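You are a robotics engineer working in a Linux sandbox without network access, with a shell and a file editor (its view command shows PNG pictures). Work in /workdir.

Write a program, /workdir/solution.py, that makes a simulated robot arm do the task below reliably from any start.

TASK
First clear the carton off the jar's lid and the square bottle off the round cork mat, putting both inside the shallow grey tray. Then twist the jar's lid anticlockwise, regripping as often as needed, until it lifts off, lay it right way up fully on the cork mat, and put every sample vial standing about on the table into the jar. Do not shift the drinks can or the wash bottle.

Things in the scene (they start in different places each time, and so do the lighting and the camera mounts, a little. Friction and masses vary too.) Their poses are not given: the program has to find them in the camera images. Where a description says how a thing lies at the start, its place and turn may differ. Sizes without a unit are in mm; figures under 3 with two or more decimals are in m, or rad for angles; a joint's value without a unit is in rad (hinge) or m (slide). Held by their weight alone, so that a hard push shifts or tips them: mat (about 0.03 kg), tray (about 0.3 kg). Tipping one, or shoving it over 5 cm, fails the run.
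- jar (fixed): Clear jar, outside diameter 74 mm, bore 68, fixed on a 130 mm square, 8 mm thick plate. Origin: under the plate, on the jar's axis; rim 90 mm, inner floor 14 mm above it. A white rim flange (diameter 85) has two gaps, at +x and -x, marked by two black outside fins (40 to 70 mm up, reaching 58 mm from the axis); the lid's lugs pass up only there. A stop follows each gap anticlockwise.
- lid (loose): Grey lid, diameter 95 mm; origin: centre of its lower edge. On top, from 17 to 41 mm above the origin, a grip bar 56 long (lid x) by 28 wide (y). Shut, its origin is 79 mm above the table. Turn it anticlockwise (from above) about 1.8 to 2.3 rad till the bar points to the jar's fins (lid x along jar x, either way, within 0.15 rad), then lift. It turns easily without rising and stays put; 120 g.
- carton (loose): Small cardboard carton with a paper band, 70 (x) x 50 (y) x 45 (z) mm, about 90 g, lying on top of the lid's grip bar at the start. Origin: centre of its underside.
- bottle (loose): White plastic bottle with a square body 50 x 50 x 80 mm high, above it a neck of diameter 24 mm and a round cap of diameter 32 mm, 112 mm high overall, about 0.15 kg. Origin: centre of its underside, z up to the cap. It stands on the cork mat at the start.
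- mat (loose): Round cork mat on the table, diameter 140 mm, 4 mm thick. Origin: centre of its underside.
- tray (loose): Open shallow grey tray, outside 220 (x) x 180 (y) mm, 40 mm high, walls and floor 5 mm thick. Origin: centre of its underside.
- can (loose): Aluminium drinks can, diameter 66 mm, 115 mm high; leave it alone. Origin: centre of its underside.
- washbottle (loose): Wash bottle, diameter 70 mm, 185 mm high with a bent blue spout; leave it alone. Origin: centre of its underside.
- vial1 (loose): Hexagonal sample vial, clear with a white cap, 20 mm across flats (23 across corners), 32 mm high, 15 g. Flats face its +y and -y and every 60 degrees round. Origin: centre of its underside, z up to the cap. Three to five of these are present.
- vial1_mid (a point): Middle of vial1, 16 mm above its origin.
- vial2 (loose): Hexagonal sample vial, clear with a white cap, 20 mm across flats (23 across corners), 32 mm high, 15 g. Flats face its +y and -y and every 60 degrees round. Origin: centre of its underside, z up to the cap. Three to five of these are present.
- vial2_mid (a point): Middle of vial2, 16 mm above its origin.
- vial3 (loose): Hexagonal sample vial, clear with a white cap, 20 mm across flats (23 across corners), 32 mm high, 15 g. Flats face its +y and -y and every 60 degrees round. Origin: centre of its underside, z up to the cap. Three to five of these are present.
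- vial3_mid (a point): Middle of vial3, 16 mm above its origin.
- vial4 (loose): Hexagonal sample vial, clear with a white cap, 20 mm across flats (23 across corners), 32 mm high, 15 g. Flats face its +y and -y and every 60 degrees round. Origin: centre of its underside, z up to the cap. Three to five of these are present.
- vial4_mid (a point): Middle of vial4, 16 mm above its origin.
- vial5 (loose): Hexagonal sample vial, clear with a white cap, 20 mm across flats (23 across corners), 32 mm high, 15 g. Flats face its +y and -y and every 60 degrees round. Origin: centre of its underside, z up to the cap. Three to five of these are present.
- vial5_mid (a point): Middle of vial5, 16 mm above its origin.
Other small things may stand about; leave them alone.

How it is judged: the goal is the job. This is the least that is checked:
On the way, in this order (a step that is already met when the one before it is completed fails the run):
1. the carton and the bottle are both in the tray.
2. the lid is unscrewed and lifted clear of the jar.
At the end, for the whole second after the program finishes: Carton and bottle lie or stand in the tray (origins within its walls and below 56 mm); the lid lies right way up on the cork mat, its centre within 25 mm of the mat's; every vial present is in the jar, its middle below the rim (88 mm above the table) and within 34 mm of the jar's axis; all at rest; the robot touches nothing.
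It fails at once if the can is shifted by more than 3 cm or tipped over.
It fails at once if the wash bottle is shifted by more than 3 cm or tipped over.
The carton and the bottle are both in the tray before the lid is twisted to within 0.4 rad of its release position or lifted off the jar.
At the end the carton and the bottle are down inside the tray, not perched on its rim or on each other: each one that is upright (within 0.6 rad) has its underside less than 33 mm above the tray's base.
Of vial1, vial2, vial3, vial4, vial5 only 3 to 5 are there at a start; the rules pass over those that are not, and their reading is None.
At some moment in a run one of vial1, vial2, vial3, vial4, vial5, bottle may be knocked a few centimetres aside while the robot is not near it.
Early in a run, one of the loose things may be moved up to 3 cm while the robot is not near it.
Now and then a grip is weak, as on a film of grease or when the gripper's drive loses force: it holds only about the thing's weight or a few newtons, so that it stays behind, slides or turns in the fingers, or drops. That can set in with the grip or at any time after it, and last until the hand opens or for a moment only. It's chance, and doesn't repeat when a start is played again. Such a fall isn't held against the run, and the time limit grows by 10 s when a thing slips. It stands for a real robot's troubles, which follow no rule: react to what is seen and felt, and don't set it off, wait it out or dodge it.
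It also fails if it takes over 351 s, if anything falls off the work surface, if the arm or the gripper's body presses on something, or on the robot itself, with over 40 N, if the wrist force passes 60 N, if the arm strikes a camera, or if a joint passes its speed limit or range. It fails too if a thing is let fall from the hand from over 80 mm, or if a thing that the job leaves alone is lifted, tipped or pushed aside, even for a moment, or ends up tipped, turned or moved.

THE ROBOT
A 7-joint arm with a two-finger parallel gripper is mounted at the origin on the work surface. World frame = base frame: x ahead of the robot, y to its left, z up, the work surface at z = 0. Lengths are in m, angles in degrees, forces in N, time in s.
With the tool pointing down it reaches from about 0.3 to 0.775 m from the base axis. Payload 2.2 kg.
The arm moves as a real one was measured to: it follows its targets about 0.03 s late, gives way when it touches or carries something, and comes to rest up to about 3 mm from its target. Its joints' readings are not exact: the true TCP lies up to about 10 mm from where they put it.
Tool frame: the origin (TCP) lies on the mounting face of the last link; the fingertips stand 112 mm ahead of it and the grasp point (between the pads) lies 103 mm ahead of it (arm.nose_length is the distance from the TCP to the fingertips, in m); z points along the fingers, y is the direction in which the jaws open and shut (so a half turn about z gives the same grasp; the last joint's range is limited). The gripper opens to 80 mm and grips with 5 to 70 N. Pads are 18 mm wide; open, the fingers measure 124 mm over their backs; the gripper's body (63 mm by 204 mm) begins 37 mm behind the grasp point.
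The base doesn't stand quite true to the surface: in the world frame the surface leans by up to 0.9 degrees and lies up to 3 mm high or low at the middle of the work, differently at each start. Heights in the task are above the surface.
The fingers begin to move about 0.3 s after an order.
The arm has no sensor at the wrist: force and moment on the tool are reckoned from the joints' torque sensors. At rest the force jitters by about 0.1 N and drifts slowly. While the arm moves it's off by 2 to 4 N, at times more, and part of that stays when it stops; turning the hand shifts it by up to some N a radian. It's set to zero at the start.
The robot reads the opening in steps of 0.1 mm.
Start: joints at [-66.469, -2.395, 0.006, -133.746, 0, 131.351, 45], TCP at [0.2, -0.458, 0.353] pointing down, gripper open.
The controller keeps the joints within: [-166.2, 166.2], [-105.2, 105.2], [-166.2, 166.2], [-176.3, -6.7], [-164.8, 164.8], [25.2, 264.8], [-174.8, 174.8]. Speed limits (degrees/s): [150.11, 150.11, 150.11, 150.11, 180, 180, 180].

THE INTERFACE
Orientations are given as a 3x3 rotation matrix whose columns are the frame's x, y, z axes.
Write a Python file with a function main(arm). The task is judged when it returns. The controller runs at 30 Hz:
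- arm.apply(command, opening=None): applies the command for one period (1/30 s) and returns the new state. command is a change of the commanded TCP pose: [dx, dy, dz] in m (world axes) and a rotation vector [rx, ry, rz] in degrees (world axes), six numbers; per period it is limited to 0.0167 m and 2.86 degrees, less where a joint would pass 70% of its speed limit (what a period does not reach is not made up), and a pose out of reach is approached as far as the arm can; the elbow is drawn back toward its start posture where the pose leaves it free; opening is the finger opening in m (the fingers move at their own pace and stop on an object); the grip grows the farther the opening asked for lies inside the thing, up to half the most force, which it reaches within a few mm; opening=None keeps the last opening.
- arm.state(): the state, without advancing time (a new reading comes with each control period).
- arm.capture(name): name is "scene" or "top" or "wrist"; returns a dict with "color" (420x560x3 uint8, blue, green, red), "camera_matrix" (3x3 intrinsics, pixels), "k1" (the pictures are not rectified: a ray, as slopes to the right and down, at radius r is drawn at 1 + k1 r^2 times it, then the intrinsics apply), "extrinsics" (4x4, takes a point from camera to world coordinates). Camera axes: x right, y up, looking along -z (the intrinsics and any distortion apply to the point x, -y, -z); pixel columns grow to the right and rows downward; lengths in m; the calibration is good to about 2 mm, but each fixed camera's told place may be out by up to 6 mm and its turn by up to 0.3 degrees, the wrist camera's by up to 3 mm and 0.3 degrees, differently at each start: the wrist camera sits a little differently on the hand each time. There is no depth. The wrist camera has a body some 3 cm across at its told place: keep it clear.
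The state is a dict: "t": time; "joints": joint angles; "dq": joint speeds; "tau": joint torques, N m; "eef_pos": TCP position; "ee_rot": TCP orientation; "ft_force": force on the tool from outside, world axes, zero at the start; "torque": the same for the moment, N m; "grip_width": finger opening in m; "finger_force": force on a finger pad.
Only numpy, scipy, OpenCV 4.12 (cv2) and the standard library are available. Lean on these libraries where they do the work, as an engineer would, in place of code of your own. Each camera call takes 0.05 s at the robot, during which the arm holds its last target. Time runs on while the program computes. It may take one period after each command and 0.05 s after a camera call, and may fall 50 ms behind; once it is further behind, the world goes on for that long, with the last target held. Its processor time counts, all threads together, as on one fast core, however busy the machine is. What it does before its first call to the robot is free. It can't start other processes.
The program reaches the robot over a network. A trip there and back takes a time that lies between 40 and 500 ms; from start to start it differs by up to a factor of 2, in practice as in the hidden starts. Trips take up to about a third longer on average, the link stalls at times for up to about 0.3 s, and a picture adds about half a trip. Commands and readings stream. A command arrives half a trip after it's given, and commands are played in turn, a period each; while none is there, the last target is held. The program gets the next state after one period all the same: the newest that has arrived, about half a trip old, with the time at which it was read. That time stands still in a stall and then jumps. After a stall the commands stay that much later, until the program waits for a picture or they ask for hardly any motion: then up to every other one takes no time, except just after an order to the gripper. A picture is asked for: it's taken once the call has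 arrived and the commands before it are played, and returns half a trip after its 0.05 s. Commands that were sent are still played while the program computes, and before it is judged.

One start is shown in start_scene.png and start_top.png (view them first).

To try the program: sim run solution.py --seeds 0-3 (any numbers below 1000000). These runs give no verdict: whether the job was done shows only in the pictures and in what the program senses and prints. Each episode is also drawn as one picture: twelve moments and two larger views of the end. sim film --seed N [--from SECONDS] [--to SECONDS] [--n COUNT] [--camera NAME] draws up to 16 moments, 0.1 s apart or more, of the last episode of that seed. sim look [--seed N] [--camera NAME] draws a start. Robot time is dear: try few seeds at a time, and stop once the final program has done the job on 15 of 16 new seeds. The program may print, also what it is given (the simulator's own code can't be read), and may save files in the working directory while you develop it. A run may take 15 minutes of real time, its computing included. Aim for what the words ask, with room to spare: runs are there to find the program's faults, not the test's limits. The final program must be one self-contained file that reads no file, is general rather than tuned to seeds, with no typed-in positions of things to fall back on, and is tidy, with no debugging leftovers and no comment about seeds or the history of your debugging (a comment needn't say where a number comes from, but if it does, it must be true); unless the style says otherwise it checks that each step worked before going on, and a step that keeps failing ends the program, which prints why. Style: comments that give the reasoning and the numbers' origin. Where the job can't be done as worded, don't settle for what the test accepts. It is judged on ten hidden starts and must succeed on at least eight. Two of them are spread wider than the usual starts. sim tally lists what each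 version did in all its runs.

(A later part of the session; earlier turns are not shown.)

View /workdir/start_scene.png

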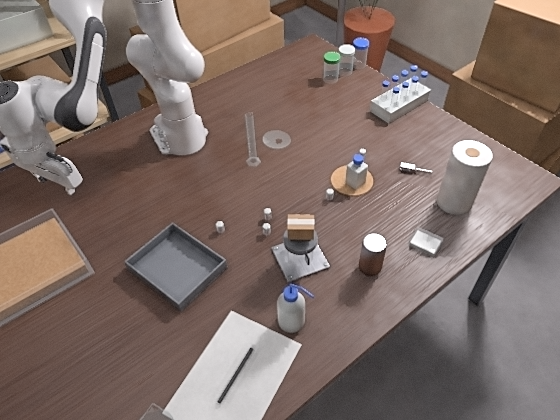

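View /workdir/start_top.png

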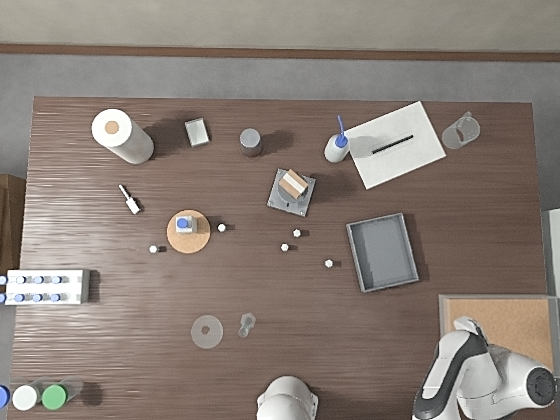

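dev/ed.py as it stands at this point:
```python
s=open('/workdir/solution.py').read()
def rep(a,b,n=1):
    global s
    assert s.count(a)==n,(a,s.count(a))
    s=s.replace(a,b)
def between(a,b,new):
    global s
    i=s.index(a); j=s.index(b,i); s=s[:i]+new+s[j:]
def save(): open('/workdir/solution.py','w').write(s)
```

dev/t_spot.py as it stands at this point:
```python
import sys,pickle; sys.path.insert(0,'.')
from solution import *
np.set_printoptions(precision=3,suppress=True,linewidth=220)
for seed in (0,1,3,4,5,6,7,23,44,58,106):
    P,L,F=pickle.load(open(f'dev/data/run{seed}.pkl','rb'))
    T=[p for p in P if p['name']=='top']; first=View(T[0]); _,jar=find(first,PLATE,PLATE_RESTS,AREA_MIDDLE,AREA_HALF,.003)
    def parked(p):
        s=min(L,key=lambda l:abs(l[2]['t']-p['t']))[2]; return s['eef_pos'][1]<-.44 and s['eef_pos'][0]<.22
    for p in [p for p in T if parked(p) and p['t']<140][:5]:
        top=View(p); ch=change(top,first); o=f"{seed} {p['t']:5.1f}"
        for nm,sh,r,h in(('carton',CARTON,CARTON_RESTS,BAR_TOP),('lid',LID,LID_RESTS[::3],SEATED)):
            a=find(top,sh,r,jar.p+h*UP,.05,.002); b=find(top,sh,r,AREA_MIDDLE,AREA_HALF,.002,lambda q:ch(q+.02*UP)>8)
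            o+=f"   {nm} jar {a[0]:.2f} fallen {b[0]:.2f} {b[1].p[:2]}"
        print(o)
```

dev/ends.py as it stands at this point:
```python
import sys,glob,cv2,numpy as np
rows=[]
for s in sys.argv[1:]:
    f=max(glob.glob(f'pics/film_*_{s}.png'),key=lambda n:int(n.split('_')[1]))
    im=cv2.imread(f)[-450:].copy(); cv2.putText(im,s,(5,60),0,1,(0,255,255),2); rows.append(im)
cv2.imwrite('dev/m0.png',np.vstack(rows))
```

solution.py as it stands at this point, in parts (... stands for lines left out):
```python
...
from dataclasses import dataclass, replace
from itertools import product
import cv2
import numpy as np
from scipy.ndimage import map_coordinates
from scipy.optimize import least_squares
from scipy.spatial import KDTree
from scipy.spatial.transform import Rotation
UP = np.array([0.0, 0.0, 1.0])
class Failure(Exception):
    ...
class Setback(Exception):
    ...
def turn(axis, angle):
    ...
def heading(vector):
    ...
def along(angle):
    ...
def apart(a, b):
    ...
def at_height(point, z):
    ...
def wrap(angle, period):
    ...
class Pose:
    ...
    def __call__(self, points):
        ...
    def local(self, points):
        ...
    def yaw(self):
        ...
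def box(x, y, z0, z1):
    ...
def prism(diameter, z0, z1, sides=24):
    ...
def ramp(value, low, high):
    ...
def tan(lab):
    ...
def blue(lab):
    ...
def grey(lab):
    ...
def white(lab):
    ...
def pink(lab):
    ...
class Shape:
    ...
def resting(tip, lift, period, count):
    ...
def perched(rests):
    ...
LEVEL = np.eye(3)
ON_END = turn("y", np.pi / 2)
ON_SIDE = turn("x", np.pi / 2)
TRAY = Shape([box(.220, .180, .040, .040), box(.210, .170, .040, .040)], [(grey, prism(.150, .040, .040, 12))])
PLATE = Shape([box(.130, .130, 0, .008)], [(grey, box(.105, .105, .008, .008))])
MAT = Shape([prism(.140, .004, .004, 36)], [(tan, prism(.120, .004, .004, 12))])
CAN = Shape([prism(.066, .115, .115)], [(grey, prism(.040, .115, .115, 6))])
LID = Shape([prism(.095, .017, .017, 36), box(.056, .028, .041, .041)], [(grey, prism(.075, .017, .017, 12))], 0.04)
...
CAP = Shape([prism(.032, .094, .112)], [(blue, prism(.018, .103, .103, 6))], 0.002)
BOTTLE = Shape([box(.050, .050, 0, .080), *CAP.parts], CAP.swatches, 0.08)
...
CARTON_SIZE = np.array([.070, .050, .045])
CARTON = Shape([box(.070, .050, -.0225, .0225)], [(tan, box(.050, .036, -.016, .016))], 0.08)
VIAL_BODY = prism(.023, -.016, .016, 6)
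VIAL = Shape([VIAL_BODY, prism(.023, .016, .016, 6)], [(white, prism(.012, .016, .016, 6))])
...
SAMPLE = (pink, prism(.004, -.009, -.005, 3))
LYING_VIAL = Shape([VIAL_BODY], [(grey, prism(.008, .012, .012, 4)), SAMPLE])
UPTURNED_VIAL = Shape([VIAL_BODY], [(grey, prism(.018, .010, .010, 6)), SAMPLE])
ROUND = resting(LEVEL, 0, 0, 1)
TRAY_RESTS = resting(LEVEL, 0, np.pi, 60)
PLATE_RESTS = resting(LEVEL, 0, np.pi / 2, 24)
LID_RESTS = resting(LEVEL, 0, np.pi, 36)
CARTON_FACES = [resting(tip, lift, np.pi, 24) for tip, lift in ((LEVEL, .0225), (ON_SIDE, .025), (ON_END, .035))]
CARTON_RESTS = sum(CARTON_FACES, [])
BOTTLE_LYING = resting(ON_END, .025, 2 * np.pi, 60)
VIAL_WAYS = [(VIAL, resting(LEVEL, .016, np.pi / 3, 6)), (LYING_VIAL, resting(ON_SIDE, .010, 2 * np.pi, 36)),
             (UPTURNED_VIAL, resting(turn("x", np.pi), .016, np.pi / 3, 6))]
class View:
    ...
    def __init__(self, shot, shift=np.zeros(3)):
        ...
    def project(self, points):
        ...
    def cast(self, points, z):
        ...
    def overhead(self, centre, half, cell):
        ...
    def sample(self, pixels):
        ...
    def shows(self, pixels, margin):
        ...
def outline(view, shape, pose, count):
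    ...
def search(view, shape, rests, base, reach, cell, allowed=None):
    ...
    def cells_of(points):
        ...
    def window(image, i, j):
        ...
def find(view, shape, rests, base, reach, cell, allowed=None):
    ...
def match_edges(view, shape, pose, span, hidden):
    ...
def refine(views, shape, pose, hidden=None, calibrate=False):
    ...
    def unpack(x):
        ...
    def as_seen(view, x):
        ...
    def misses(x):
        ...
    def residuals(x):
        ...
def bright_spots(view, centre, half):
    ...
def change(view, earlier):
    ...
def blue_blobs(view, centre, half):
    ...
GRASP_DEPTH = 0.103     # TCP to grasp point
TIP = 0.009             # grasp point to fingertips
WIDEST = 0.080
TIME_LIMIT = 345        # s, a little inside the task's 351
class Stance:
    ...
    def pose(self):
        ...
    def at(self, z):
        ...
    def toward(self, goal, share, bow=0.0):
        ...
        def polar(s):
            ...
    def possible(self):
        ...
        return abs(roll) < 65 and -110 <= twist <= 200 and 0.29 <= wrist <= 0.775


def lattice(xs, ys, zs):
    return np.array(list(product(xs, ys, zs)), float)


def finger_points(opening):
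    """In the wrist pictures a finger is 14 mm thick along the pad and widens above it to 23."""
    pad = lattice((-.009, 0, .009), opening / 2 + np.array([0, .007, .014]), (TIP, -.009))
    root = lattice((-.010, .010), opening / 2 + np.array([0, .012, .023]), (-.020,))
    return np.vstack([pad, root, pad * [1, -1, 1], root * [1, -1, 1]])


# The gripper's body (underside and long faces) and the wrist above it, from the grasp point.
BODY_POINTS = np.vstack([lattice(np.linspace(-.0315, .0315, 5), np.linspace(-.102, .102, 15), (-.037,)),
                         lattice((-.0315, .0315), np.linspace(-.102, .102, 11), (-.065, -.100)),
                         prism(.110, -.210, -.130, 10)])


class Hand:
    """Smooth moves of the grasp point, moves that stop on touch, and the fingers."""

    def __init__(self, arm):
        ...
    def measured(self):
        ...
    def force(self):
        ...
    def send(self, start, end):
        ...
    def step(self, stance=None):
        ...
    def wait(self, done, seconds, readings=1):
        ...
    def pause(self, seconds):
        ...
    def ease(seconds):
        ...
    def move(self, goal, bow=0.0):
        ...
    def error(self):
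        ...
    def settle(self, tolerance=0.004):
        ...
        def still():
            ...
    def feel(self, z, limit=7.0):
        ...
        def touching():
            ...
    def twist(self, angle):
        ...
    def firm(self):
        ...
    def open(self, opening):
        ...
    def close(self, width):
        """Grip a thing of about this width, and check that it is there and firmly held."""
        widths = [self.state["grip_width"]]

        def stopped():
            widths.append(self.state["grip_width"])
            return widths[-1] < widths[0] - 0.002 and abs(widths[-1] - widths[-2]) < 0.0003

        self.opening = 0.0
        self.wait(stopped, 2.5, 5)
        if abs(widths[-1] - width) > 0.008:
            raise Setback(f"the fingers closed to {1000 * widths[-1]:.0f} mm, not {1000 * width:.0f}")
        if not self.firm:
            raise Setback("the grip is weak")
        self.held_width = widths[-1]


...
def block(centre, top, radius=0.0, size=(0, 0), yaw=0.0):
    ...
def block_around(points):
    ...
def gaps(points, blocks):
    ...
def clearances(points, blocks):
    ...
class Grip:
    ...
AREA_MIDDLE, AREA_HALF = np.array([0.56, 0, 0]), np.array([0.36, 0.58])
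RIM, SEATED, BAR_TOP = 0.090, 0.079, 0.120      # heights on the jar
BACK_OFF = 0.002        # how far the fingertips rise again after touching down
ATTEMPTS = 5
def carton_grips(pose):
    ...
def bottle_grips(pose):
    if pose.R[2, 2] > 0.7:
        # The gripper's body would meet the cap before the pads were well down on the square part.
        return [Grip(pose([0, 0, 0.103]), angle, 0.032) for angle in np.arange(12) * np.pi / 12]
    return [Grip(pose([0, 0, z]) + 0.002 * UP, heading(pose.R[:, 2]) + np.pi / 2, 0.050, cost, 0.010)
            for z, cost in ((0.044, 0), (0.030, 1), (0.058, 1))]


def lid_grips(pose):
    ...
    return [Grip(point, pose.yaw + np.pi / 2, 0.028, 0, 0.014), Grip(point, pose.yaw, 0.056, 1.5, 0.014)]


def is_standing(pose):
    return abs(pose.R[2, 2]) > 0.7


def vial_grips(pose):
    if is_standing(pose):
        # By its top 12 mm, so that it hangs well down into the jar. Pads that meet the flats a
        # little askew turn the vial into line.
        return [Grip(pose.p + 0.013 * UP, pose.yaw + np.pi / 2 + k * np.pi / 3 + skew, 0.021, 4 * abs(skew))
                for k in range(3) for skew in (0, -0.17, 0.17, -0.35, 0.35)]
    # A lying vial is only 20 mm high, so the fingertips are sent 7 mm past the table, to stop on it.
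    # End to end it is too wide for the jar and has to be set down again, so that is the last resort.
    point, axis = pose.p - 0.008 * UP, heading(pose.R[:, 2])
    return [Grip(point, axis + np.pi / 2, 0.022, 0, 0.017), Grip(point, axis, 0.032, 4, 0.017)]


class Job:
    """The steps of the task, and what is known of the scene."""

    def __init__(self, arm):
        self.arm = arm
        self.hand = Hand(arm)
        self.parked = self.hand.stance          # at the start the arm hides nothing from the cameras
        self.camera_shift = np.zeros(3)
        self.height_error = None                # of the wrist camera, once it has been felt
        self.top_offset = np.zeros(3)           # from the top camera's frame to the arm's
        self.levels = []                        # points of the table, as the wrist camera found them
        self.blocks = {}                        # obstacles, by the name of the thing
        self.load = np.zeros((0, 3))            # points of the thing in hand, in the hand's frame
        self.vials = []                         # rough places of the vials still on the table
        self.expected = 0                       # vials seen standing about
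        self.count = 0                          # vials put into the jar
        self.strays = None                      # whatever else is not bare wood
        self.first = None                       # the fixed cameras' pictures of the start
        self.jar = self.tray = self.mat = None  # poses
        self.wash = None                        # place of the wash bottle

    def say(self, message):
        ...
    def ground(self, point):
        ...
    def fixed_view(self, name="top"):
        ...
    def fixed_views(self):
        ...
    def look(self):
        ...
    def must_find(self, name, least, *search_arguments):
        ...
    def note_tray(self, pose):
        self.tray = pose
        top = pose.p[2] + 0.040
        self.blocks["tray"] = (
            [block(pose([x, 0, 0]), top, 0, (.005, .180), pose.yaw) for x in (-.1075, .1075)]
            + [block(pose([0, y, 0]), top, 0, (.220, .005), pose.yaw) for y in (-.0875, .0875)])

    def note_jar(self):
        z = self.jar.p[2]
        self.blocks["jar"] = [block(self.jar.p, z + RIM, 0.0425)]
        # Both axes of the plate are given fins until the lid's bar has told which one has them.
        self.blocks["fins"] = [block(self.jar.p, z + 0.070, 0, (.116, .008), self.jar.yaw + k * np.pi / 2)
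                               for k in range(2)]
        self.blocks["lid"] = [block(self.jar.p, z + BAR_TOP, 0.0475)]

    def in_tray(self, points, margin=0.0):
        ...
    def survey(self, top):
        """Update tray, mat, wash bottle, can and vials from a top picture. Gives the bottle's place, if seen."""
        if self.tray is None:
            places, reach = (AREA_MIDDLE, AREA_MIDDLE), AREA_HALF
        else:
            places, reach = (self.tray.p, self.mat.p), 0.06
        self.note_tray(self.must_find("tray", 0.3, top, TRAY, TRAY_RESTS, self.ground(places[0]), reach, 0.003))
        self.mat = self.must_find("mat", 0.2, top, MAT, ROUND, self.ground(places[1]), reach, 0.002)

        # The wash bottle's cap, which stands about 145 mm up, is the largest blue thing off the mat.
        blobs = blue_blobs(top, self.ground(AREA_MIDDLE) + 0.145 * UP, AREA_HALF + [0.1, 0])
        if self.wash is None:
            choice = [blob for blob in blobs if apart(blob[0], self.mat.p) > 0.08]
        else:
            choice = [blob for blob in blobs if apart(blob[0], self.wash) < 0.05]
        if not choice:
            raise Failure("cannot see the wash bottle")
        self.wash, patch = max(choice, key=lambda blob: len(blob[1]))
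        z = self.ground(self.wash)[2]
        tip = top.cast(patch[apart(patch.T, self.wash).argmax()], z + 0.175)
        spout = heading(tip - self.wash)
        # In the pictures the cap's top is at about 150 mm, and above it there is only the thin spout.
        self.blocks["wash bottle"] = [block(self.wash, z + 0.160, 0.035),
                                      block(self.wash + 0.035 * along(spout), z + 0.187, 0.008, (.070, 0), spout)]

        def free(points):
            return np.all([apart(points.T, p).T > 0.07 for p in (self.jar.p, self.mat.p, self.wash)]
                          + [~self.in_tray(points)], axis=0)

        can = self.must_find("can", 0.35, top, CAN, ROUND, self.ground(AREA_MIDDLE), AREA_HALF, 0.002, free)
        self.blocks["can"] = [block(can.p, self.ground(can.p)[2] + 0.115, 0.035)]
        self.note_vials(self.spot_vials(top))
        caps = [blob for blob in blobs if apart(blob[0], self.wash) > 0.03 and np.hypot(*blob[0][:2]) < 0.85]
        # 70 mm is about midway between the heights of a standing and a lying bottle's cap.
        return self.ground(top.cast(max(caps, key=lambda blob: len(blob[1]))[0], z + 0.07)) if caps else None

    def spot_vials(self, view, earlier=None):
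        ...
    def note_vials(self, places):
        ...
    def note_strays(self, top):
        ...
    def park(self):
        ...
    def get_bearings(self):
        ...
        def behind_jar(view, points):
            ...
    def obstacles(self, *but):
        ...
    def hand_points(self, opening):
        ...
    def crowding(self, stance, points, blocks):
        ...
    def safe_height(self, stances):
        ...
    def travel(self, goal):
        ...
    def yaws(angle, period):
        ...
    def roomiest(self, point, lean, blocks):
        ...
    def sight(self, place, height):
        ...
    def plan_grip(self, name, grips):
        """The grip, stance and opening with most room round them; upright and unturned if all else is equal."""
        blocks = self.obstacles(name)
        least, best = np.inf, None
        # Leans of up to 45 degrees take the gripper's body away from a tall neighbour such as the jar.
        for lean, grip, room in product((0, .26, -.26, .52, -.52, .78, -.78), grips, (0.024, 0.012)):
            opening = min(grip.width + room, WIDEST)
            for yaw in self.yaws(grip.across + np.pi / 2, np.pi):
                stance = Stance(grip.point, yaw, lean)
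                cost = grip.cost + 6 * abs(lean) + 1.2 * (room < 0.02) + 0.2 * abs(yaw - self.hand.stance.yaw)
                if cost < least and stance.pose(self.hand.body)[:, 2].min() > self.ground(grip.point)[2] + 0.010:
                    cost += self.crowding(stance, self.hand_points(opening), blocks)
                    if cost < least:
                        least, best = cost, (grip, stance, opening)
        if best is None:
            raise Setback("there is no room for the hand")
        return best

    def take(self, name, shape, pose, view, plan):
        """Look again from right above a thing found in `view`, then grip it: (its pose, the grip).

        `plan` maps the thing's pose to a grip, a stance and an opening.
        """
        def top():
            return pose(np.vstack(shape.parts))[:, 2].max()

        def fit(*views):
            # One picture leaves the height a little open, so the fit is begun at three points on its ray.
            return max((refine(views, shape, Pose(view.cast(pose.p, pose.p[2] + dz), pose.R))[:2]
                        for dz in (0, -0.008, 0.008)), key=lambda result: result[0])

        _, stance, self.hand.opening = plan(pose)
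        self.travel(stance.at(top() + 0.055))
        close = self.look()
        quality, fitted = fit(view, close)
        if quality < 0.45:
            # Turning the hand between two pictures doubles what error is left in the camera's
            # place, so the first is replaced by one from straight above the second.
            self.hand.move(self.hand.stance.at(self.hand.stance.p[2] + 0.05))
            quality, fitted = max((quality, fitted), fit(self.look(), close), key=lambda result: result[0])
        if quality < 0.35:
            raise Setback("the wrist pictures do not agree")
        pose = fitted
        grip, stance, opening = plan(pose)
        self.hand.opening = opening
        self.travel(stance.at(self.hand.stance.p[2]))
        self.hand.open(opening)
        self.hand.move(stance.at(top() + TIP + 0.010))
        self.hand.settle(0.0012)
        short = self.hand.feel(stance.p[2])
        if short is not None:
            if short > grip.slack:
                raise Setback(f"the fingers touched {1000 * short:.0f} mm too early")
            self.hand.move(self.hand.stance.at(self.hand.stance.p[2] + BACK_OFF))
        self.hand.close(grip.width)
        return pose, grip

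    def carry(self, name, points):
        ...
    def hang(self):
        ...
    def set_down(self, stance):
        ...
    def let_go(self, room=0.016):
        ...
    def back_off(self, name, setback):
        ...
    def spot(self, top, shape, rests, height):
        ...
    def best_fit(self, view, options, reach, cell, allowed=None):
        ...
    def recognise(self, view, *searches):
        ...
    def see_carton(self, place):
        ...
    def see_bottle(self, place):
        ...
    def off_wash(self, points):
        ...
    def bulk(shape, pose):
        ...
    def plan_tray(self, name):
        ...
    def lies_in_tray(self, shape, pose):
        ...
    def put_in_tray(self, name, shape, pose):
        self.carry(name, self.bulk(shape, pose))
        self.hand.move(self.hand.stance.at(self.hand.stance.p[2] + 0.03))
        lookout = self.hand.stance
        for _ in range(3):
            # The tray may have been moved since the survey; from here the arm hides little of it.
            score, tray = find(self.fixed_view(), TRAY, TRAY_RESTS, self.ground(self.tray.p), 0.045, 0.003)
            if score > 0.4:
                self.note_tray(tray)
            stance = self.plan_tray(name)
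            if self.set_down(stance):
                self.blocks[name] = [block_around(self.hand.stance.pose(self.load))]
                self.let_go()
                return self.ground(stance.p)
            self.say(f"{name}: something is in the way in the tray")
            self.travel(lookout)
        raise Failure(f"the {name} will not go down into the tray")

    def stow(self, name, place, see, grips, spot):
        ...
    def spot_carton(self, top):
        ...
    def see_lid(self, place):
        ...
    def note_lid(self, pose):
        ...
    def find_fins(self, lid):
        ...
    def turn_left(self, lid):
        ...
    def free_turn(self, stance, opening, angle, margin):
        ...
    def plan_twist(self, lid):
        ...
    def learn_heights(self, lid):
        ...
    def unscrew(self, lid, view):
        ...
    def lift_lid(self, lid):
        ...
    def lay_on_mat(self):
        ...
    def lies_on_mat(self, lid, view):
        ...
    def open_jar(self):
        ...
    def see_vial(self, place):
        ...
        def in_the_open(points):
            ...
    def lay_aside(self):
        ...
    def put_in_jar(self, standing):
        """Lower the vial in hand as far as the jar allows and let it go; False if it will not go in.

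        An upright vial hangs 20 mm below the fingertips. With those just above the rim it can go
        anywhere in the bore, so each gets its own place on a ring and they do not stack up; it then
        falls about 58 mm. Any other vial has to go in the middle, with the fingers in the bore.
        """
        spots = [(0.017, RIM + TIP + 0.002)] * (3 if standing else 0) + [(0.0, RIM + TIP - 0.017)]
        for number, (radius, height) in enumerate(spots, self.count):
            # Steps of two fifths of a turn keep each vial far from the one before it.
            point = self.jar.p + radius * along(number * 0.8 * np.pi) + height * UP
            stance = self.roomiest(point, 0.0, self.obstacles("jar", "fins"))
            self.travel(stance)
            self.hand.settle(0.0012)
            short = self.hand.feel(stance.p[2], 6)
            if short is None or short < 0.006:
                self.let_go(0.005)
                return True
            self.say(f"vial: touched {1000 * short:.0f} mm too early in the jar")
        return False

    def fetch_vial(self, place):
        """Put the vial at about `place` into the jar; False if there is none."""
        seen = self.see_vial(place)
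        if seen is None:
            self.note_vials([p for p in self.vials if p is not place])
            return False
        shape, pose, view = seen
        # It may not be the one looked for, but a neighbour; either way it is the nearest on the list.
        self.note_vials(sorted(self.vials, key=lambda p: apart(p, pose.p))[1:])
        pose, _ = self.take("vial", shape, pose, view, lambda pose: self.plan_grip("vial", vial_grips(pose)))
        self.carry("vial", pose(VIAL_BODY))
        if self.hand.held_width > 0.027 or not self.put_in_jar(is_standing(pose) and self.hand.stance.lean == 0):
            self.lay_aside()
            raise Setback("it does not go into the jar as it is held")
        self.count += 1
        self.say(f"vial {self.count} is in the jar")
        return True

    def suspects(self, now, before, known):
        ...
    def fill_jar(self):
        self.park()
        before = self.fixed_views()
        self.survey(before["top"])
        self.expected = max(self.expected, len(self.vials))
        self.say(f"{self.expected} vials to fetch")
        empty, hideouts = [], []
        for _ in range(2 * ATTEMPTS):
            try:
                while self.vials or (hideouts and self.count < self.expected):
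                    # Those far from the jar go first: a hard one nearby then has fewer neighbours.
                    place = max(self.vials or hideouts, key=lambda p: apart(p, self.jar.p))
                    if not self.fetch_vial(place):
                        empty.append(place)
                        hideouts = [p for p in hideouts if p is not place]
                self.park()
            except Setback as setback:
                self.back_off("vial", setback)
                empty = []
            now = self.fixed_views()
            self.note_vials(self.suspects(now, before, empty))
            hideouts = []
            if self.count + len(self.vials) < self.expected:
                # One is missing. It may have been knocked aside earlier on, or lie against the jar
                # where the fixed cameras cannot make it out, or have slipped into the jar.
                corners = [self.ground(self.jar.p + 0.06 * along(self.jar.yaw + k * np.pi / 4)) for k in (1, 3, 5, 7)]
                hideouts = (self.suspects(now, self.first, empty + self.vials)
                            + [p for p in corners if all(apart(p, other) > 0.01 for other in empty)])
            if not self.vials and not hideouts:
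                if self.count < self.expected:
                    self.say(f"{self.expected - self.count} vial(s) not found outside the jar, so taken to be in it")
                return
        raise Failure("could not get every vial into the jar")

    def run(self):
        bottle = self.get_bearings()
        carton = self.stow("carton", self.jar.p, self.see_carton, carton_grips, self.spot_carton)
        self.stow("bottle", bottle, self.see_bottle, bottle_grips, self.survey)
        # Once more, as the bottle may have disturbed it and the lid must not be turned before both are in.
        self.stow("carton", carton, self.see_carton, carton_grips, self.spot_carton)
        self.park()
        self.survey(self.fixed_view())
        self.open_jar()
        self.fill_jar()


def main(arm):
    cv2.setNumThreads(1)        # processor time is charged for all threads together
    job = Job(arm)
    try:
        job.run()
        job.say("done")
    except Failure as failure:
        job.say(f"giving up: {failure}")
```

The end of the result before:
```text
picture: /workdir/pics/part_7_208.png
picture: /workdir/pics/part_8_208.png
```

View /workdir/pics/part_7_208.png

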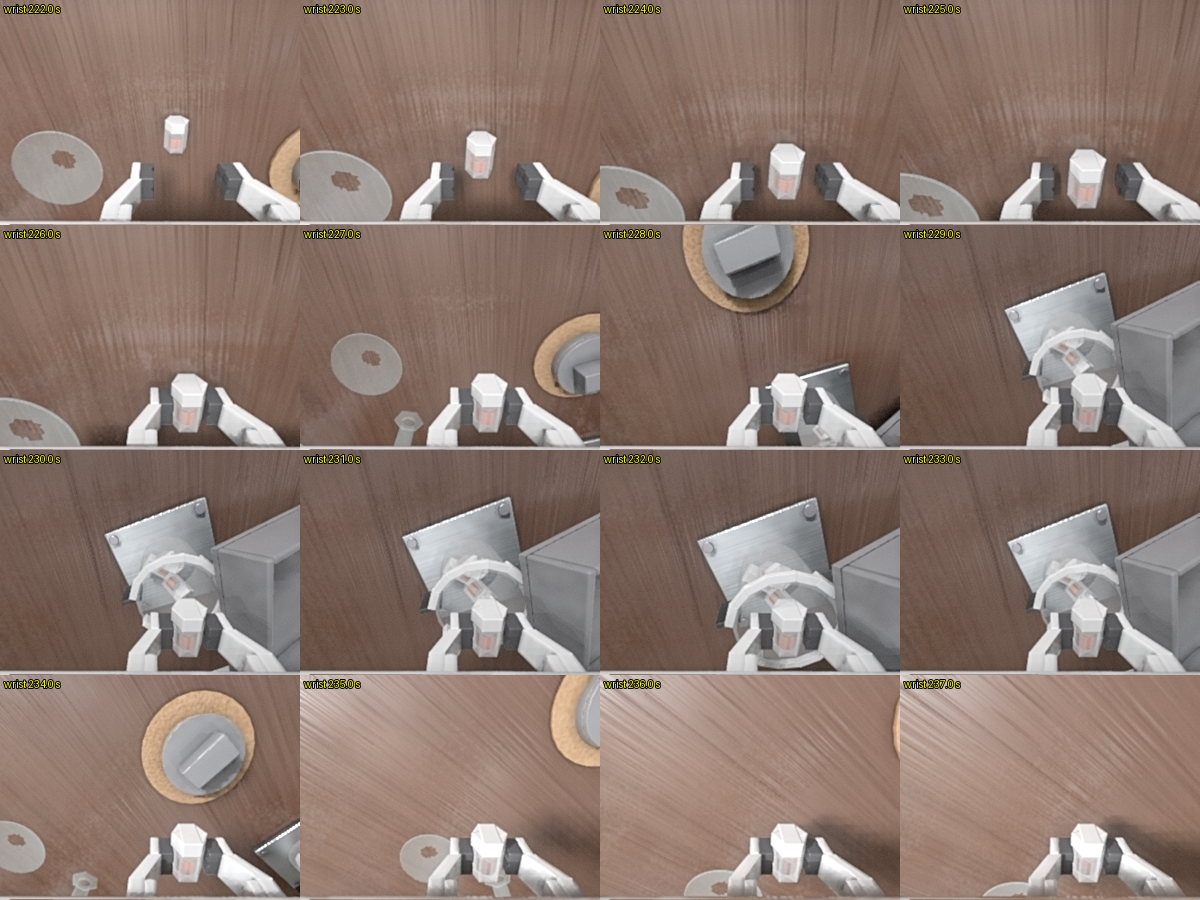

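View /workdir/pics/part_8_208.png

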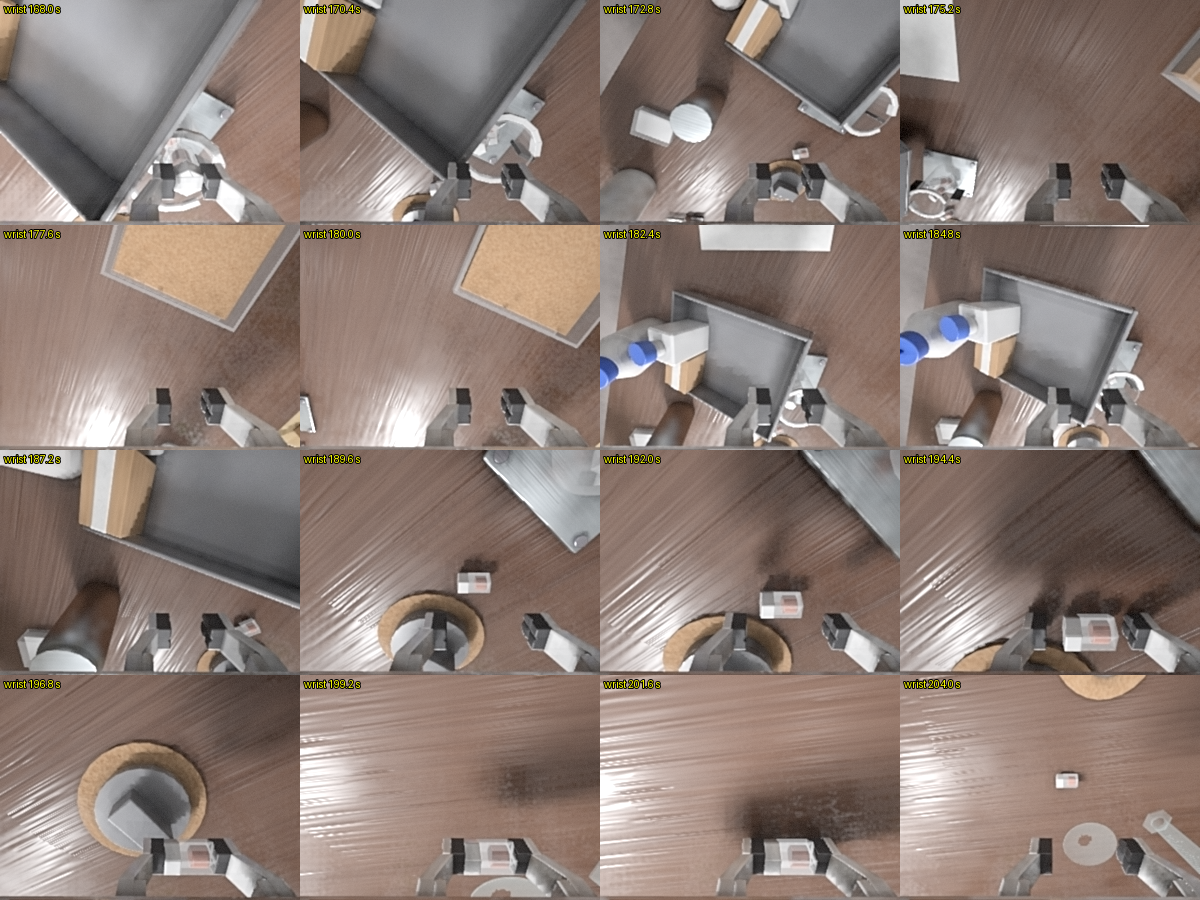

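```bash
cd /workdir && cat > dev/t_tray.py <<'P'
import sys,re,pickle,time; sys.path.insert(0,'/workdir')
from solution import *
np.set_printoptions(precision=1,suppress=True,linewidth=200)
log=open('dev/all.log').read(); ims=[]
for seed in (7,106,44,58,23,8,10,1,4):
    b=[b for b in re.split(r'(?m)^(?=seed \d+:)',log) if b.startswith(f'seed {seed}:')][-1]
    off=np.array(re.search(r'top camera by \[(.*?)\]',b)[1].split(),float)/1000
    z=float(re.search(r'jar at \[(.*?)\]',b)[1].split()[2])
    P,L,F=pickle.load(open(f'dev/data/run{seed}.pkl','rb'))
    top=View([p for p in P if p['name']=='top' and p['t']>55][0]); top.eye+=off
    _,t=find(top,TRAY,TRAY_RESTS,AREA_MIDDLE+z*UP,AREA_HALF,.003)
    q,t2,_=refine([top],TRAY,t)
    print(seed,'top refine',round(q,2),(t2.p-t.p)*1000,np.degrees(wrap(t2.yaw-t.yaw,np.pi)).round(1))
    for i,nm,sc,p,R,shift in F:
        if apart(p,t.p)<0.2 and sc>.6 and nm in('VIAL','CARTON') and p[2]<.06:
            v=View(P[i],shift); t0=time.time()
            rests=[Pose(np.zeros(3),turn('z',d)@t.R) for d in np.linspace(-.04,.04,9)]
            s,w=search(v,TRAY,rests,t.p,0.008,0.001)
            q,w2,_=refine([v],TRAY,w)
            print('    ',nm,round(s,2),(w.p-t.p)*1000,np.degrees(wrap(w.yaw-t.yaw,np.pi)).round(1),'|',round(q,2),(w2.p-t.p)*1000,np.degrees(wrap(w2.yaw-t.yaw,np.pi)).round(1),round(time.time()-t0,2))
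            if nm=='VIAL':
                im=P[i]['color'].copy()
                for pose,c in((t,(0,0,255)),(w2,(0,255,0))):
                    for x in v.project(pose(outline(v,TRAY,pose,300)[0])): cv2.circle(im,tuple(int(round(a)) for a in x),1,c,-1)
                ims.append(im)
ims=(ims+[ims[0]*0]*9)[:9]
cv2.imwrite('dev/m0.png',np.vstack([np.hstack(ims[i:i+3]) for i in (0,3,6)]))
P
python3 dev/t_tray.py
```

View /workdir/dev/m0.png

```text
7 top refine 0.83 [1.9 0.8 0. ] 2.8
     CARTON 0.43 [8. 0. 0.] 2.3 | 0.86 [ 6.1  0.7 -2.9] 3.2 0.05
     VIAL 0.08 [2. 5. 0.] 2.3 | 0.48 [3.7 6.5 0.7] 3.1 0.04
106 top refine 0.88 [-0.7 -0.4  0.3] 0.8
     CARTON 0.41 [ 8. -4.  0.] 1.1 | 0.72 [ 9.7 -4.2  2.3] 1.6 0.04
     CARTON 0.6 [ 4. -3.  0.] 2.3 | 0.67 [ 3.9 -2.6 -2. ] 1.4 0.04
     VIAL 0.11 [ 8. -2.  0.] 1.1 | 0.67 [ 7.8 -2.6 -1.3] 1.0 0.04
44 top refine 0.81 [-1.4 -1.4  0.3] -0.3
     CARTON 0.44 [ 1. -7.  0.] -0.6 | 0.82 [-2.  -4.4  4.2] -0.1 0.04
     CARTON 0.44 [ 1. -7.  0.] 0.0 | 0.77 [-2.  -4.6  4.3] 0.0 0.04
     VIAL 0.16 [-7. -3.  0.] -1.1 | 0.64 [-6.2 -2.6  0.9] -0.8 0.04
     VIAL 0.01 [7. 8. 0.] 2.3 | 0.0 [7. 8. 0.] 2.3 0.02
58 top refine 0.82 [ 2.3 -1.1 -0.5] 1.8
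     CARTON 0.44 [ 5. -3.  0.] 2.3 | 0.8 [ 4.8 -3.  -0.9] 1.9 0.04
     CARTON 0.43 [ 5. -2.  0.] 1.7 | 0.79 [ 4.2 -2.7 -0.8] 1.9 0.04
23 top refine 0.79 [ 1.7 -7.1  0.7] 3.5
     CARTON 0.41 [ 7. -8.  0.] 1.1 | 0.75 [ 4.1 -5.3  6.8] 4.2 0.04
     CARTON 0.4 [ 4. -4.  0.] 2.3 | 0.72 [ 3.9 -5.4  6.8] 4.2 0.04
8 top refine 0.78 [ 0.7 -0.   0.7] 0.0
     CARTON 0.48 [1. 0. 0.] 0.0 | 0.83 [2.5 0.2 1.9] 0.3 0.04
     CARTON 0.58 [5. 0. 0.] 1.1 | 0.61 [ 5.9 -1.3  2.1] 0.4 0.04
     VIAL 0.29 [4. 0. 0.] 0.0 | 0.68 [1.  1.4 2.5] 0.3 0.04
10 top refine 0.82 [1.4 1.2 0. ] 1.6
     CARTON 0.42 [3. 1. 0.] 2.3 | 0.85 [3.3 1.2 1.3] 2.1 0.04
     CARTON 0.38 [2. 1. 0.] 2.3 | 0.81 [3.2 1.2 1.2] 2.1 0.04
1 top refine 0.77 [ 4.  -3.4  0.2] -0.0
     CARTON 0.3 [ 4. -4.  0.] 0.0 | 0.78 [ 3.1 -4.3 -1.1] 0.3 0.04
     CARTON 0.54 [ 7. -2.  0.] 0.6 | 0.66 [ 5.6 -5.2  4.5] 0.3 0.04
4 top refine 0.84 [-1.2  0.3 -0. ] -0.3
     CARTON 0.36 [-1.  5.  0.] 1.1 | 0.73 [-1.   5.4  0.1] 1.4 0.04
     CARTON 0.37 [0. 3. 0.] 0.6 | 0.71 [0.  2.2 0. ] 0.6 0.04
```

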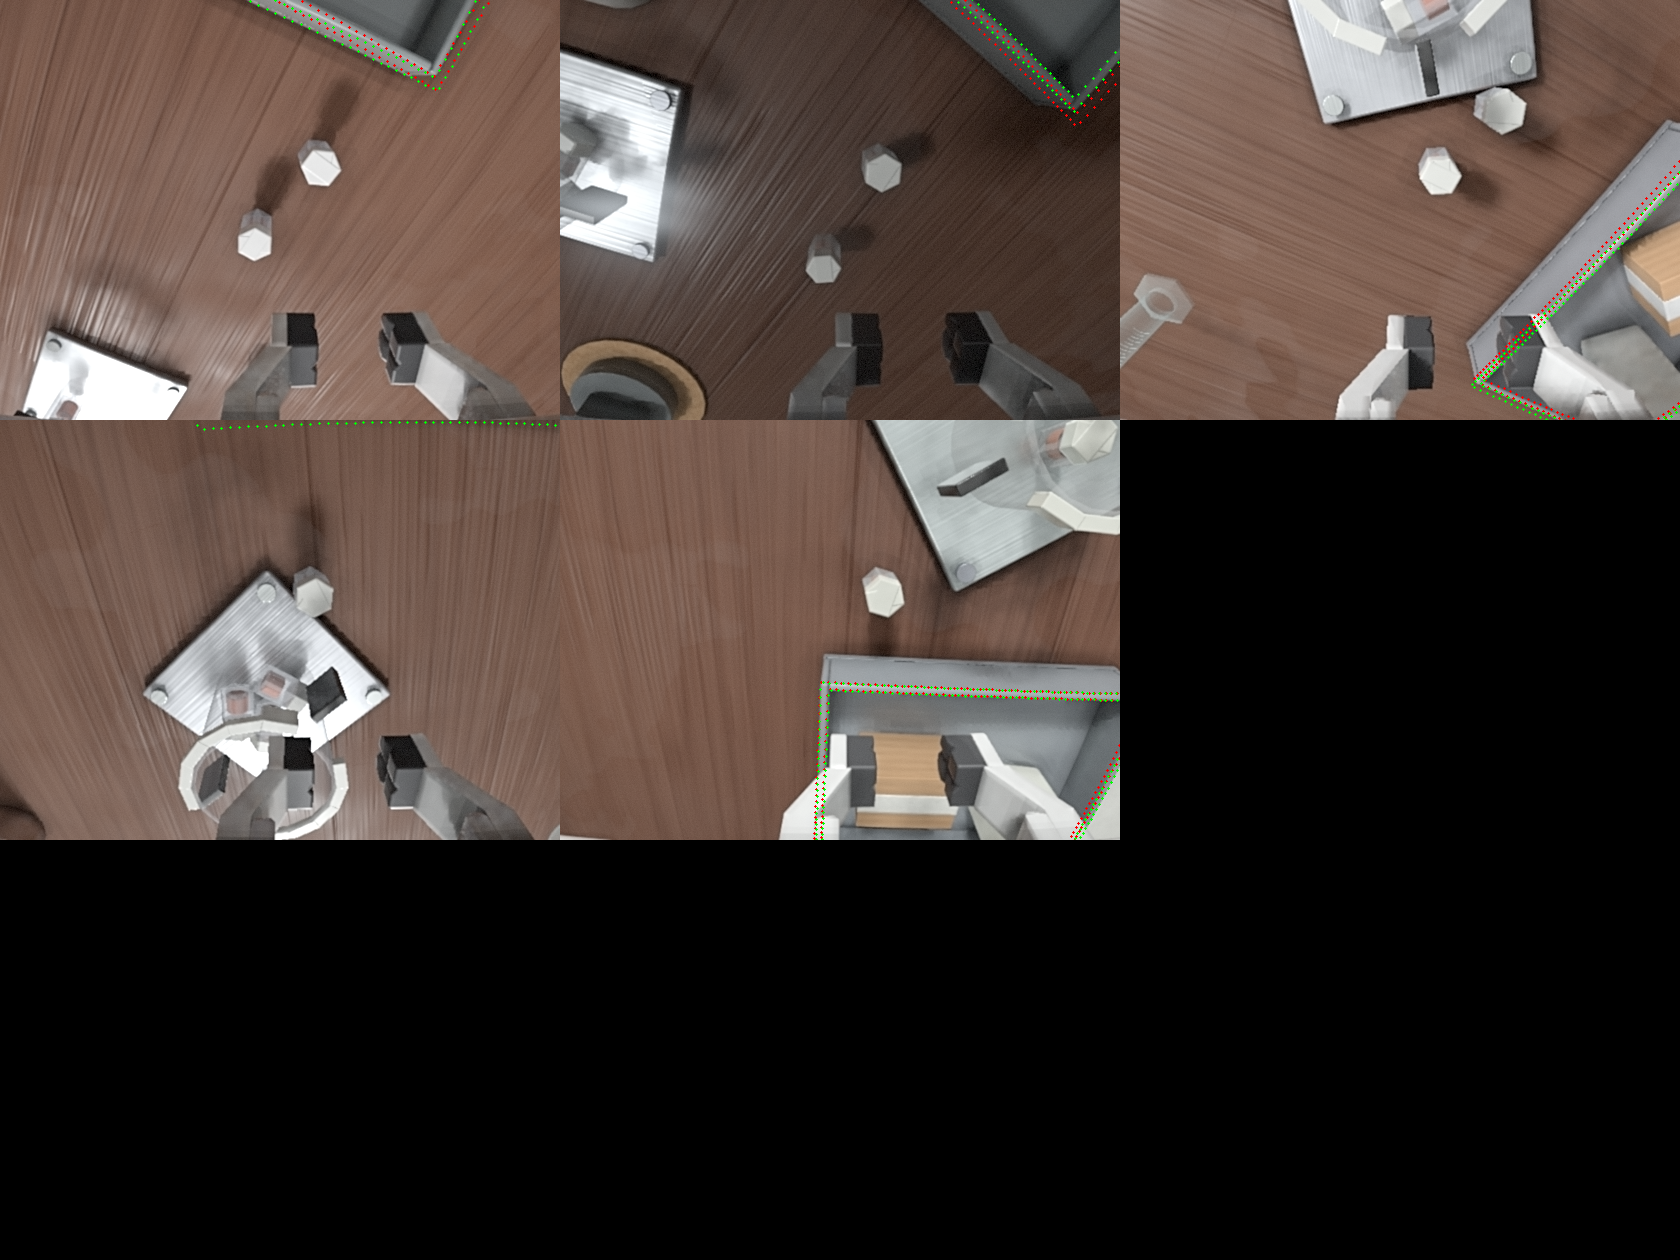

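```bash
cd /workdir && cp solution.py dev/v11.py && python3 - <<'P'
import sys; sys.path.insert(0,'dev')
from ed import *
between('''def finger_points''','''# The gripper's body''','''def finger_points(opening):
    """The fingers, and the gap that they close over: a wall running through it would be gripped too.

    In the wrist pictures a finger is 14 mm thick along the pad and widens above it to 23.
    """
    pad = lattice((-.009, 0, .009), opening / 2 + np.array([0, .007, .014]), (TIP, -.009))
    root = lattice((-.010, .010), opening / 2 + np.array([0, .012, .023]), (-.020,))
    gap = lattice((-.009, .009), np.linspace(-opening / 2, opening / 2, 15)[1:-1], (TIP,))
    return np.vstack([pad, root, pad * [1, -1, 1], root * [1, -1, 1], gap])


''')
rep('''        if abs(widths[-1] - width) > 0.008:
''','''        # Much narrower is a miss; a little wider may mean that the tray's 5 mm wall is caught as well.
        if not -0.008 < widths[-1] - width < 0.003:
''')
between('''def vial_grips(pose):''','''class Job:''','''def vial_grips(pose):
    if is_standing(pose):
        # By its top 12 mm, so that it hangs well down into the jar. Pads that meet the flats
        # askew turn the vial into line.
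        grips = [Grip(pose.p + 0.013 * UP, pose.yaw + np.pi / 2 + k * np.pi / 3 + skew, 0.021, 4 * abs(skew))
                 for k in range(3) for skew in np.radians([0, -10, 10, -20, 20, 30])]
    else:
        # A lying vial is only 20 mm high, so the fingertips are sent 7 mm past the table, to stop on it.
        # End to end it is too wide for the jar and has to be set down again, so that is the last resort.
        point, axis = pose.p - 0.008 * UP, heading(pose.R[:, 2])
        grips = [Grip(point, axis + np.pi / 2, 0.021, 0, 0.017), Grip(point, axis, 0.032, 4, 0.017)]
    # The pads are nearly as wide as the vial, so against a wall they are set 5 mm off its middle.
    return grips + [replace(grip, point=grip.point + shift * along(grip.across + np.pi / 2), cost=grip.cost + 0.8)
                    for grip in grips for shift in (-0.005, 0.005)]


''')
rep('''        self.vials = []                         # rough''','''        self.bumps = []                         # stances in which the fingers met something unforeseen
        self.vials = []                         # rough''')
rep('''    def note_jar(self):''','''    def find_tray(self, top, place, reach, least):
        """Update the tray from a top picture; False if it is not seen there."""
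        score, pose = find(top, TRAY, TRAY_RESTS, self.ground(place), reach, 0.003)
        if score > least:
            pose = refine([top], TRAY, pose)[1]
            self.note_tray(Pose(self.ground(pose.p), turn("z", pose.yaw)))
        return score > least

    def refit_tray(self, view):
        """Correct the tray by a wrist picture. The top camera was seen to leave it up to 10 mm out."""
        rests = [Pose(np.zeros(3), turn("z", self.tray.yaw + angle)) for angle in np.linspace(-0.03, 0.03, 7)]
        quality, pose, _ = refine([view], TRAY, search(view, TRAY, rests, self.tray.p, 0.008, 0.001)[1])
        if quality > 0.5:
            self.note_tray(pose)

    def note_jar(self):''')
rep('''        self.note_tray(self.must_find("tray", 0.3, top, TRAY, TRAY_RESTS, self.ground(places[0]), reach, 0.003))
''','''        if not self.find_tray(top, places[0], reach, 0.3):
            raise Failure("cannot see the tray, or it has been pushed away")
''')
rep('''raise Failure("cannot see the wash bottle")''','''raise Failure("cannot see the wash bottle, or it has been pushed away")''')
rep('''            score, tray = find(self.fixed_view(), TRAY, TRAY_RESTS, self.ground(self.tray.p), 0.045, 0.003)
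            if score > 0.4:
                self.note_tray(tray)
''','''            self.find_tray(self.fixed_view(), self.tray.p, 0.045, 0.4)
''')
rep('''                if cost < least and stance.pose(self.hand.body)''','''                cost += 2 * sum(apart(bump.p, stance.p) < 0.003 and abs(wrap(bump.yaw - yaw, np.pi)) < 0.1
                                for bump in self.bumps)
                if cost < least and stance.pose(self.hand.body)''')
rep('''            if short > grip.slack:
''','''            if short > grip.slack:
                self.bumps.append(stance)
''')
rep('''            self.travel(stance)
            self.hand.settle(0.0012)
''','''            # The vial may be held off its middle. Fingers that go into the bore share the room with it.
            stance.p = point - (1 if radius else 0.5) * at_height(stance.pose.R @ self.load.mean(0), 0)
            self.travel(stance)
            self.hand.settle(0.0012)
''')
rep('''        pose, _ = self.take("vial", shape''','''        if clearances(pose.p[None], self.blocks["tray"]).min() < 0.045:
            self.refit_tray(view)
        pose, _ = self.take("vial", shape''')
between('''    def run(self):''','''def main(arm)''','''    def run(self):
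        bottle = self.get_bearings()
        carton = self.stow("carton", self.jar.p, self.see_carton, carton_grips, self.spot_carton)
        bottle = self.stow("bottle", bottle, self.see_bottle, bottle_grips, self.survey)
        # Once more, as the bottle may have disturbed it and the lid must not be turned before both are in.
        self.stow("carton", carton, self.see_carton, carton_grips, self.spot_carton)
        self.park()
        before = self.survey(self.fixed_view())
        self.open_jar()
        self.fill_jar()
        after = self.survey(self.fixed_view())
        if before is not None and (after is None or apart(before, after) > 0.010):
            self.say("the bottle has been knocked")
            self.stow("bottle", bottle if after is None else after, self.see_bottle, bottle_grips, self.survey)
            self.park()


''')
rep('''            now = self.fixed_views()
''','''            now = self.fixed_views()
            self.survey(now["top"])
''')
save()
P
awk 'length>120' solution.py
cat > dev/t_knock.py <<'P'
# offline: can the planner grip vials knocked up to 5 cm, stopping against whatever is there?
import sys,pickle,time; sys.path.insert(0,'/workdir')
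from solution import *
import solution as S
np.set_printoptions(precision=3,suppress=True,linewidth=200)
P,L,F=pickle.load(open('dev/data/run7.pkl','rb'))
class A:
    def state(s): return L[0][2]
    def capture(s,n): return P[0]
rng=np.random.default_rng(0); n=bad=lean=off=0; worst=0
for seed in range(int(sys.argv[1]),int(sys.argv[2])):
    d=pickle.load(open(f'dev/data/s{seed}.pkl','rb'))
    top=View(d['top'])
    j=Job(A()); j.jar=find(top,PLATE,PLATE_RESTS,AREA_MIDDLE,AREA_HALF,.003)[1]; j.note_jar(); j.survey(top); j.note_strays(top)
    j.blocks['fins']=j.blocks['fins'][:1]; j.blocks['lid']=[block(j.mat.p,.021,.0475),block(j.mat.p,.045,0,(.056,.028))]
    j.hand.state=dict(j.hand.state,grip_width=.05); j.hand.stance=Stance(np.array([.5,0,.2]),0.)
    for name,sh,pose,g in(('carton',CARTON,Pose(np.array([.5,0,.2]),LEVEL),0),('bottle',CAP,Pose(np.array([.5,0,.097]),LEVEL),0)):
        j.carry(name,j.bulk(sh,pose)); st=j.plan_tray(name); j.blocks[name]=[block_around(st.pose(j.load))]; j.load=np.zeros((0,3))
    V=list(j.vials)
    for v in V:
        j.note_vials([p for p in V if p is not v])
        hard=j.obstacles()+[block(j.jar.p,.04,0,(.13,.13),j.jar.yaw),block(j.mat.p,.04,.07)]
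        for k in range(4):
            p=v.copy(); u=along(rng.uniform(0,7))
            for _ in range(50):
                if gaps((p+.001*u)[None],hard)[0].min()<.0105: break
                p=p+.001*u
            pose=Pose(p+.016*UP,turn('z',rng.uniform(0,2))); n+=1; t=time.time()
            near={k:round(1000*gaps(p[None],b)[0].min()) for k,b in j.blocks.items() if b and gaps(p[None],b)[0].min()<.035}
            try:
                g,st,o=j.plan_grip('vial',vial_grips(pose)); lean+=st.lean!=0; o_=apart(st.p,p)>.002; off+=o_
                c=clearances(st.pose(j.hand_points(o)),j.obstacles()).min()
                if c<.004 or st.lean: print(seed,p,near,'lean',st.lean,'off',o_,'clear',round(c*1000,1))
            except Setback: bad+=1; print(seed,p,near,'NO ROOM')
            worst=max(worst,time.time()-t)
print(n,'bad',bad,'lean',lean,'off',off,'slowest',worst)
P
for a in "0 15" "15 30" "30 45" "45 60"; do python3 dev/t_knock.py $a > "dev/k_${a// /_}.log" 2>&1 & done; wait; cat dev/k_*.log
```

```text
3 [0.636 0.236 0.   ] {'lid': -6} NO ROOM
3 [0.636 0.236 0.   ] {'lid': -6} lean -0.26 off True clear 1.6
3 [0.636 0.236 0.   ] {'lid': -6} lean -0.26 off True clear 1.2
3 [0.636 0.236 0.   ] {'lid': -6} NO ROOM
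7 [0.505 0.03  0.   ] {} lean 0.26 off False clear 25.3
7 [0.666 0.31  0.   ] {'lid': -2} NO ROOM
7 [0.666 0.31  0.   ] {'lid': -2} NO ROOM
7 [0.666 0.31  0.   ] {'lid': -2} NO ROOM
7 [0.666 0.31  0.   ] {'lid': -2} NO ROOM
8 [ 0.515 -0.084  0.   ] {} lean 0.26 off False clear 14.6
8 [ 0.51  -0.079  0.   ] {'fins': 34} lean 0.26 off True clear 11.6
11 [ 0.487 -0.018  0.   ] {} lean 0.26 off False clear 15.6
11 [0.664 0.25  0.   ] {'lid': -11} NO ROOM
11 [0.664 0.25  0.   ] {'lid': -11} NO ROOM
11 [0.664 0.25  0.   ] {'lid': -11} NO ROOM
11 [0.664 0.25  0.   ] {'lid': -11} NO ROOM
14 [ 0.597 -0.047  0.   ] {} lean 0.26 off False clear 19.6
244 bad 10 lean 7 off 16 slowest 0.330291748046875
15 [0.614 0.364 0.   ] {'lid': -10} NO ROOM
15 [0.614 0.364 0.   ] {'lid': -10} NO ROOM
15 [0.614 0.364 0.   ] {'lid': -10} NO ROOM
15 [0.614 0.364 0.   ] {'lid': -10} NO ROOM
19 [0.626 0.224 0.   ] {'lid': 4} lean -0.26 off True clear 1.6
19 [0.626 0.224 0.   ] {'lid': 4} lean -0.26 off True clear 1.6
19 [0.626 0.224 0.   ] {'lid': 4} lean -0.26 off True clear 1.6
19 [0.626 0.224 0.   ] {'lid': 4} lean -0.26 off True clear 1.6
20 [ 0.532 -0.087  0.   ] {} lean -0.26 off True clear 12.7
20 [0.515 0.085 0.   ] {} lean 0.26 off False clear 11.4
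23 [ 0.485 -0.024  0.   ] {'vials': 11} lean 0.26 off True clear 2.5
23 [ 0.465 -0.01   0.   ] {'vials': 11} lean 0.26 off True clear 8.1
23 [ 0.473 -0.035  0.   ] {'vials': 11} lean 0.26 off True clear 6.5
23 [ 0.474 -0.022  0.   ] {'vials': 11} lean 0.26 off True clear 9.9
25 [0.588 0.384 0.   ] {'lid': -15} NO ROOM
25 [0.588 0.384 0.   ] {'lid': -15} NO ROOM
25 [0.588 0.384 0.   ] {'lid': -15} NO ROOM
25 [0.588 0.384 0.   ] {'lid': -15} NO ROOM
26 [ 0.452 -0.048  0.   ] {'vials': 11} lean 0 off False clear 1.8
260 bad 8 lean 10 off 24 slowest 0.32189297676086426
32 [0.591 0.024 0.   ] {} lean 0.26 off False clear 24.7
32 [0.584 0.042 0.   ] {} lean 0.26 off False clear 20.9
33 [ 0.511 -0.014  0.   ] {'jar': 34} lean 0.26 off False clear 13.1
33 [ 0.509 -0.039  0.   ] {} lean 0.26 off False clear 20.2
33 [0.511 0.023 0.   ] {} lean 0.26 off False clear 10.5
39 [0.522 0.344 0.   ] {'lid': -10} NO ROOM
39 [0.522 0.344 0.   ] {'lid': -10} NO ROOM
39 [0.522 0.344 0.   ] {'lid': -10} NO ROOM
39 [0.522 0.344 0.   ] {'lid': -10} NO ROOM
42 [ 0.562 -0.043  0.   ] {} lean 0.26 off False clear 15.4
43 [0.654 0.154 0.   ] {'lid': -1} lean 0.26 off True clear 1.6
43 [0.654 0.154 0.   ] {'lid': -1} lean 0.26 off True clear 1.6
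43 [0.654 0.154 0.   ] {'lid': -1} lean 0.26 off True clear 1.6
43 [0.654 0.154 0.   ] {'lid': -1} lean 0.26 off True clear 1.6
44 [0.454 0.013 0.   ] {'fins': 27} lean 0.26 off True clear 11.9
44 [0.448 0.021 0.   ] {'fins': 34} lean 0.26 off False clear 11.6
44 [0.636 0.376 0.   ] {'lid': -13} NO ROOM
44 [0.636 0.376 0.   ] {'lid': -13} NO ROOM
44 [0.636 0.376 0.   ] {'lid': -13} NO ROOM
44 [0.636 0.376 0.   ] {'lid': -13} NO ROOM
248 bad 8 lean 12 off 21 slowest 0.3337235450744629
46 [ 0.504 -0.072  0.   ] {'vials': 14} lean 0.26 off True clear 3.4
47 [0.521 0.102 0.   ] {} lean 0.26 off False clear 15.2
47 [0.543 0.084 0.   ] {'fins': 23} lean 0.26 off False clear 2.9
47 [0.544 0.079 0.   ] {'fins': 25} lean 0.26 off True clear 9.2
47 [0.528 0.097 0.   ] {} lean 0.26 off False clear 11.9
47 [0.518 0.348 0.   ] {'lid': 8} lean 0 off True clear 3.0
47 [0.518 0.348 0.   ] {'lid': 8} lean 0 off True clear 3.9
47 [0.518 0.348 0.   ] {'lid': 8} lean 0 off True clear 4.0
47 [0.518 0.348 0.   ] {'lid': 8} lean 0 off True clear 2.0
49 [0.636 0.336 0.   ] {'lid': -11} NO ROOM
49 [0.636 0.336 0.   ] {'lid': -11} NO ROOM
49 [0.636 0.336 0.   ] {'lid': -11} NO ROOM
49 [0.636 0.336 0.   ] {'lid': -11} NO ROOM
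50 [0.525 0.011 0.   ] {'fins': 33} lean 0.26 off False clear 12.8
50 [0.521 0.019 0.   ] {} lean 0.26 off False clear 14.9
56 [0.476 0.348 0.   ] {'lid': -11} NO ROOM
56 [0.476 0.348 0.   ] {'lid': -11} NO ROOM
56 [0.476 0.348 0.   ] {'lid': -11} NO ROOM
56 [0.476 0.348 0.   ] {'lid': -11} NO ROOM
272 bad 8 lean 7 off 13 slowest 0.3221549987792969
```

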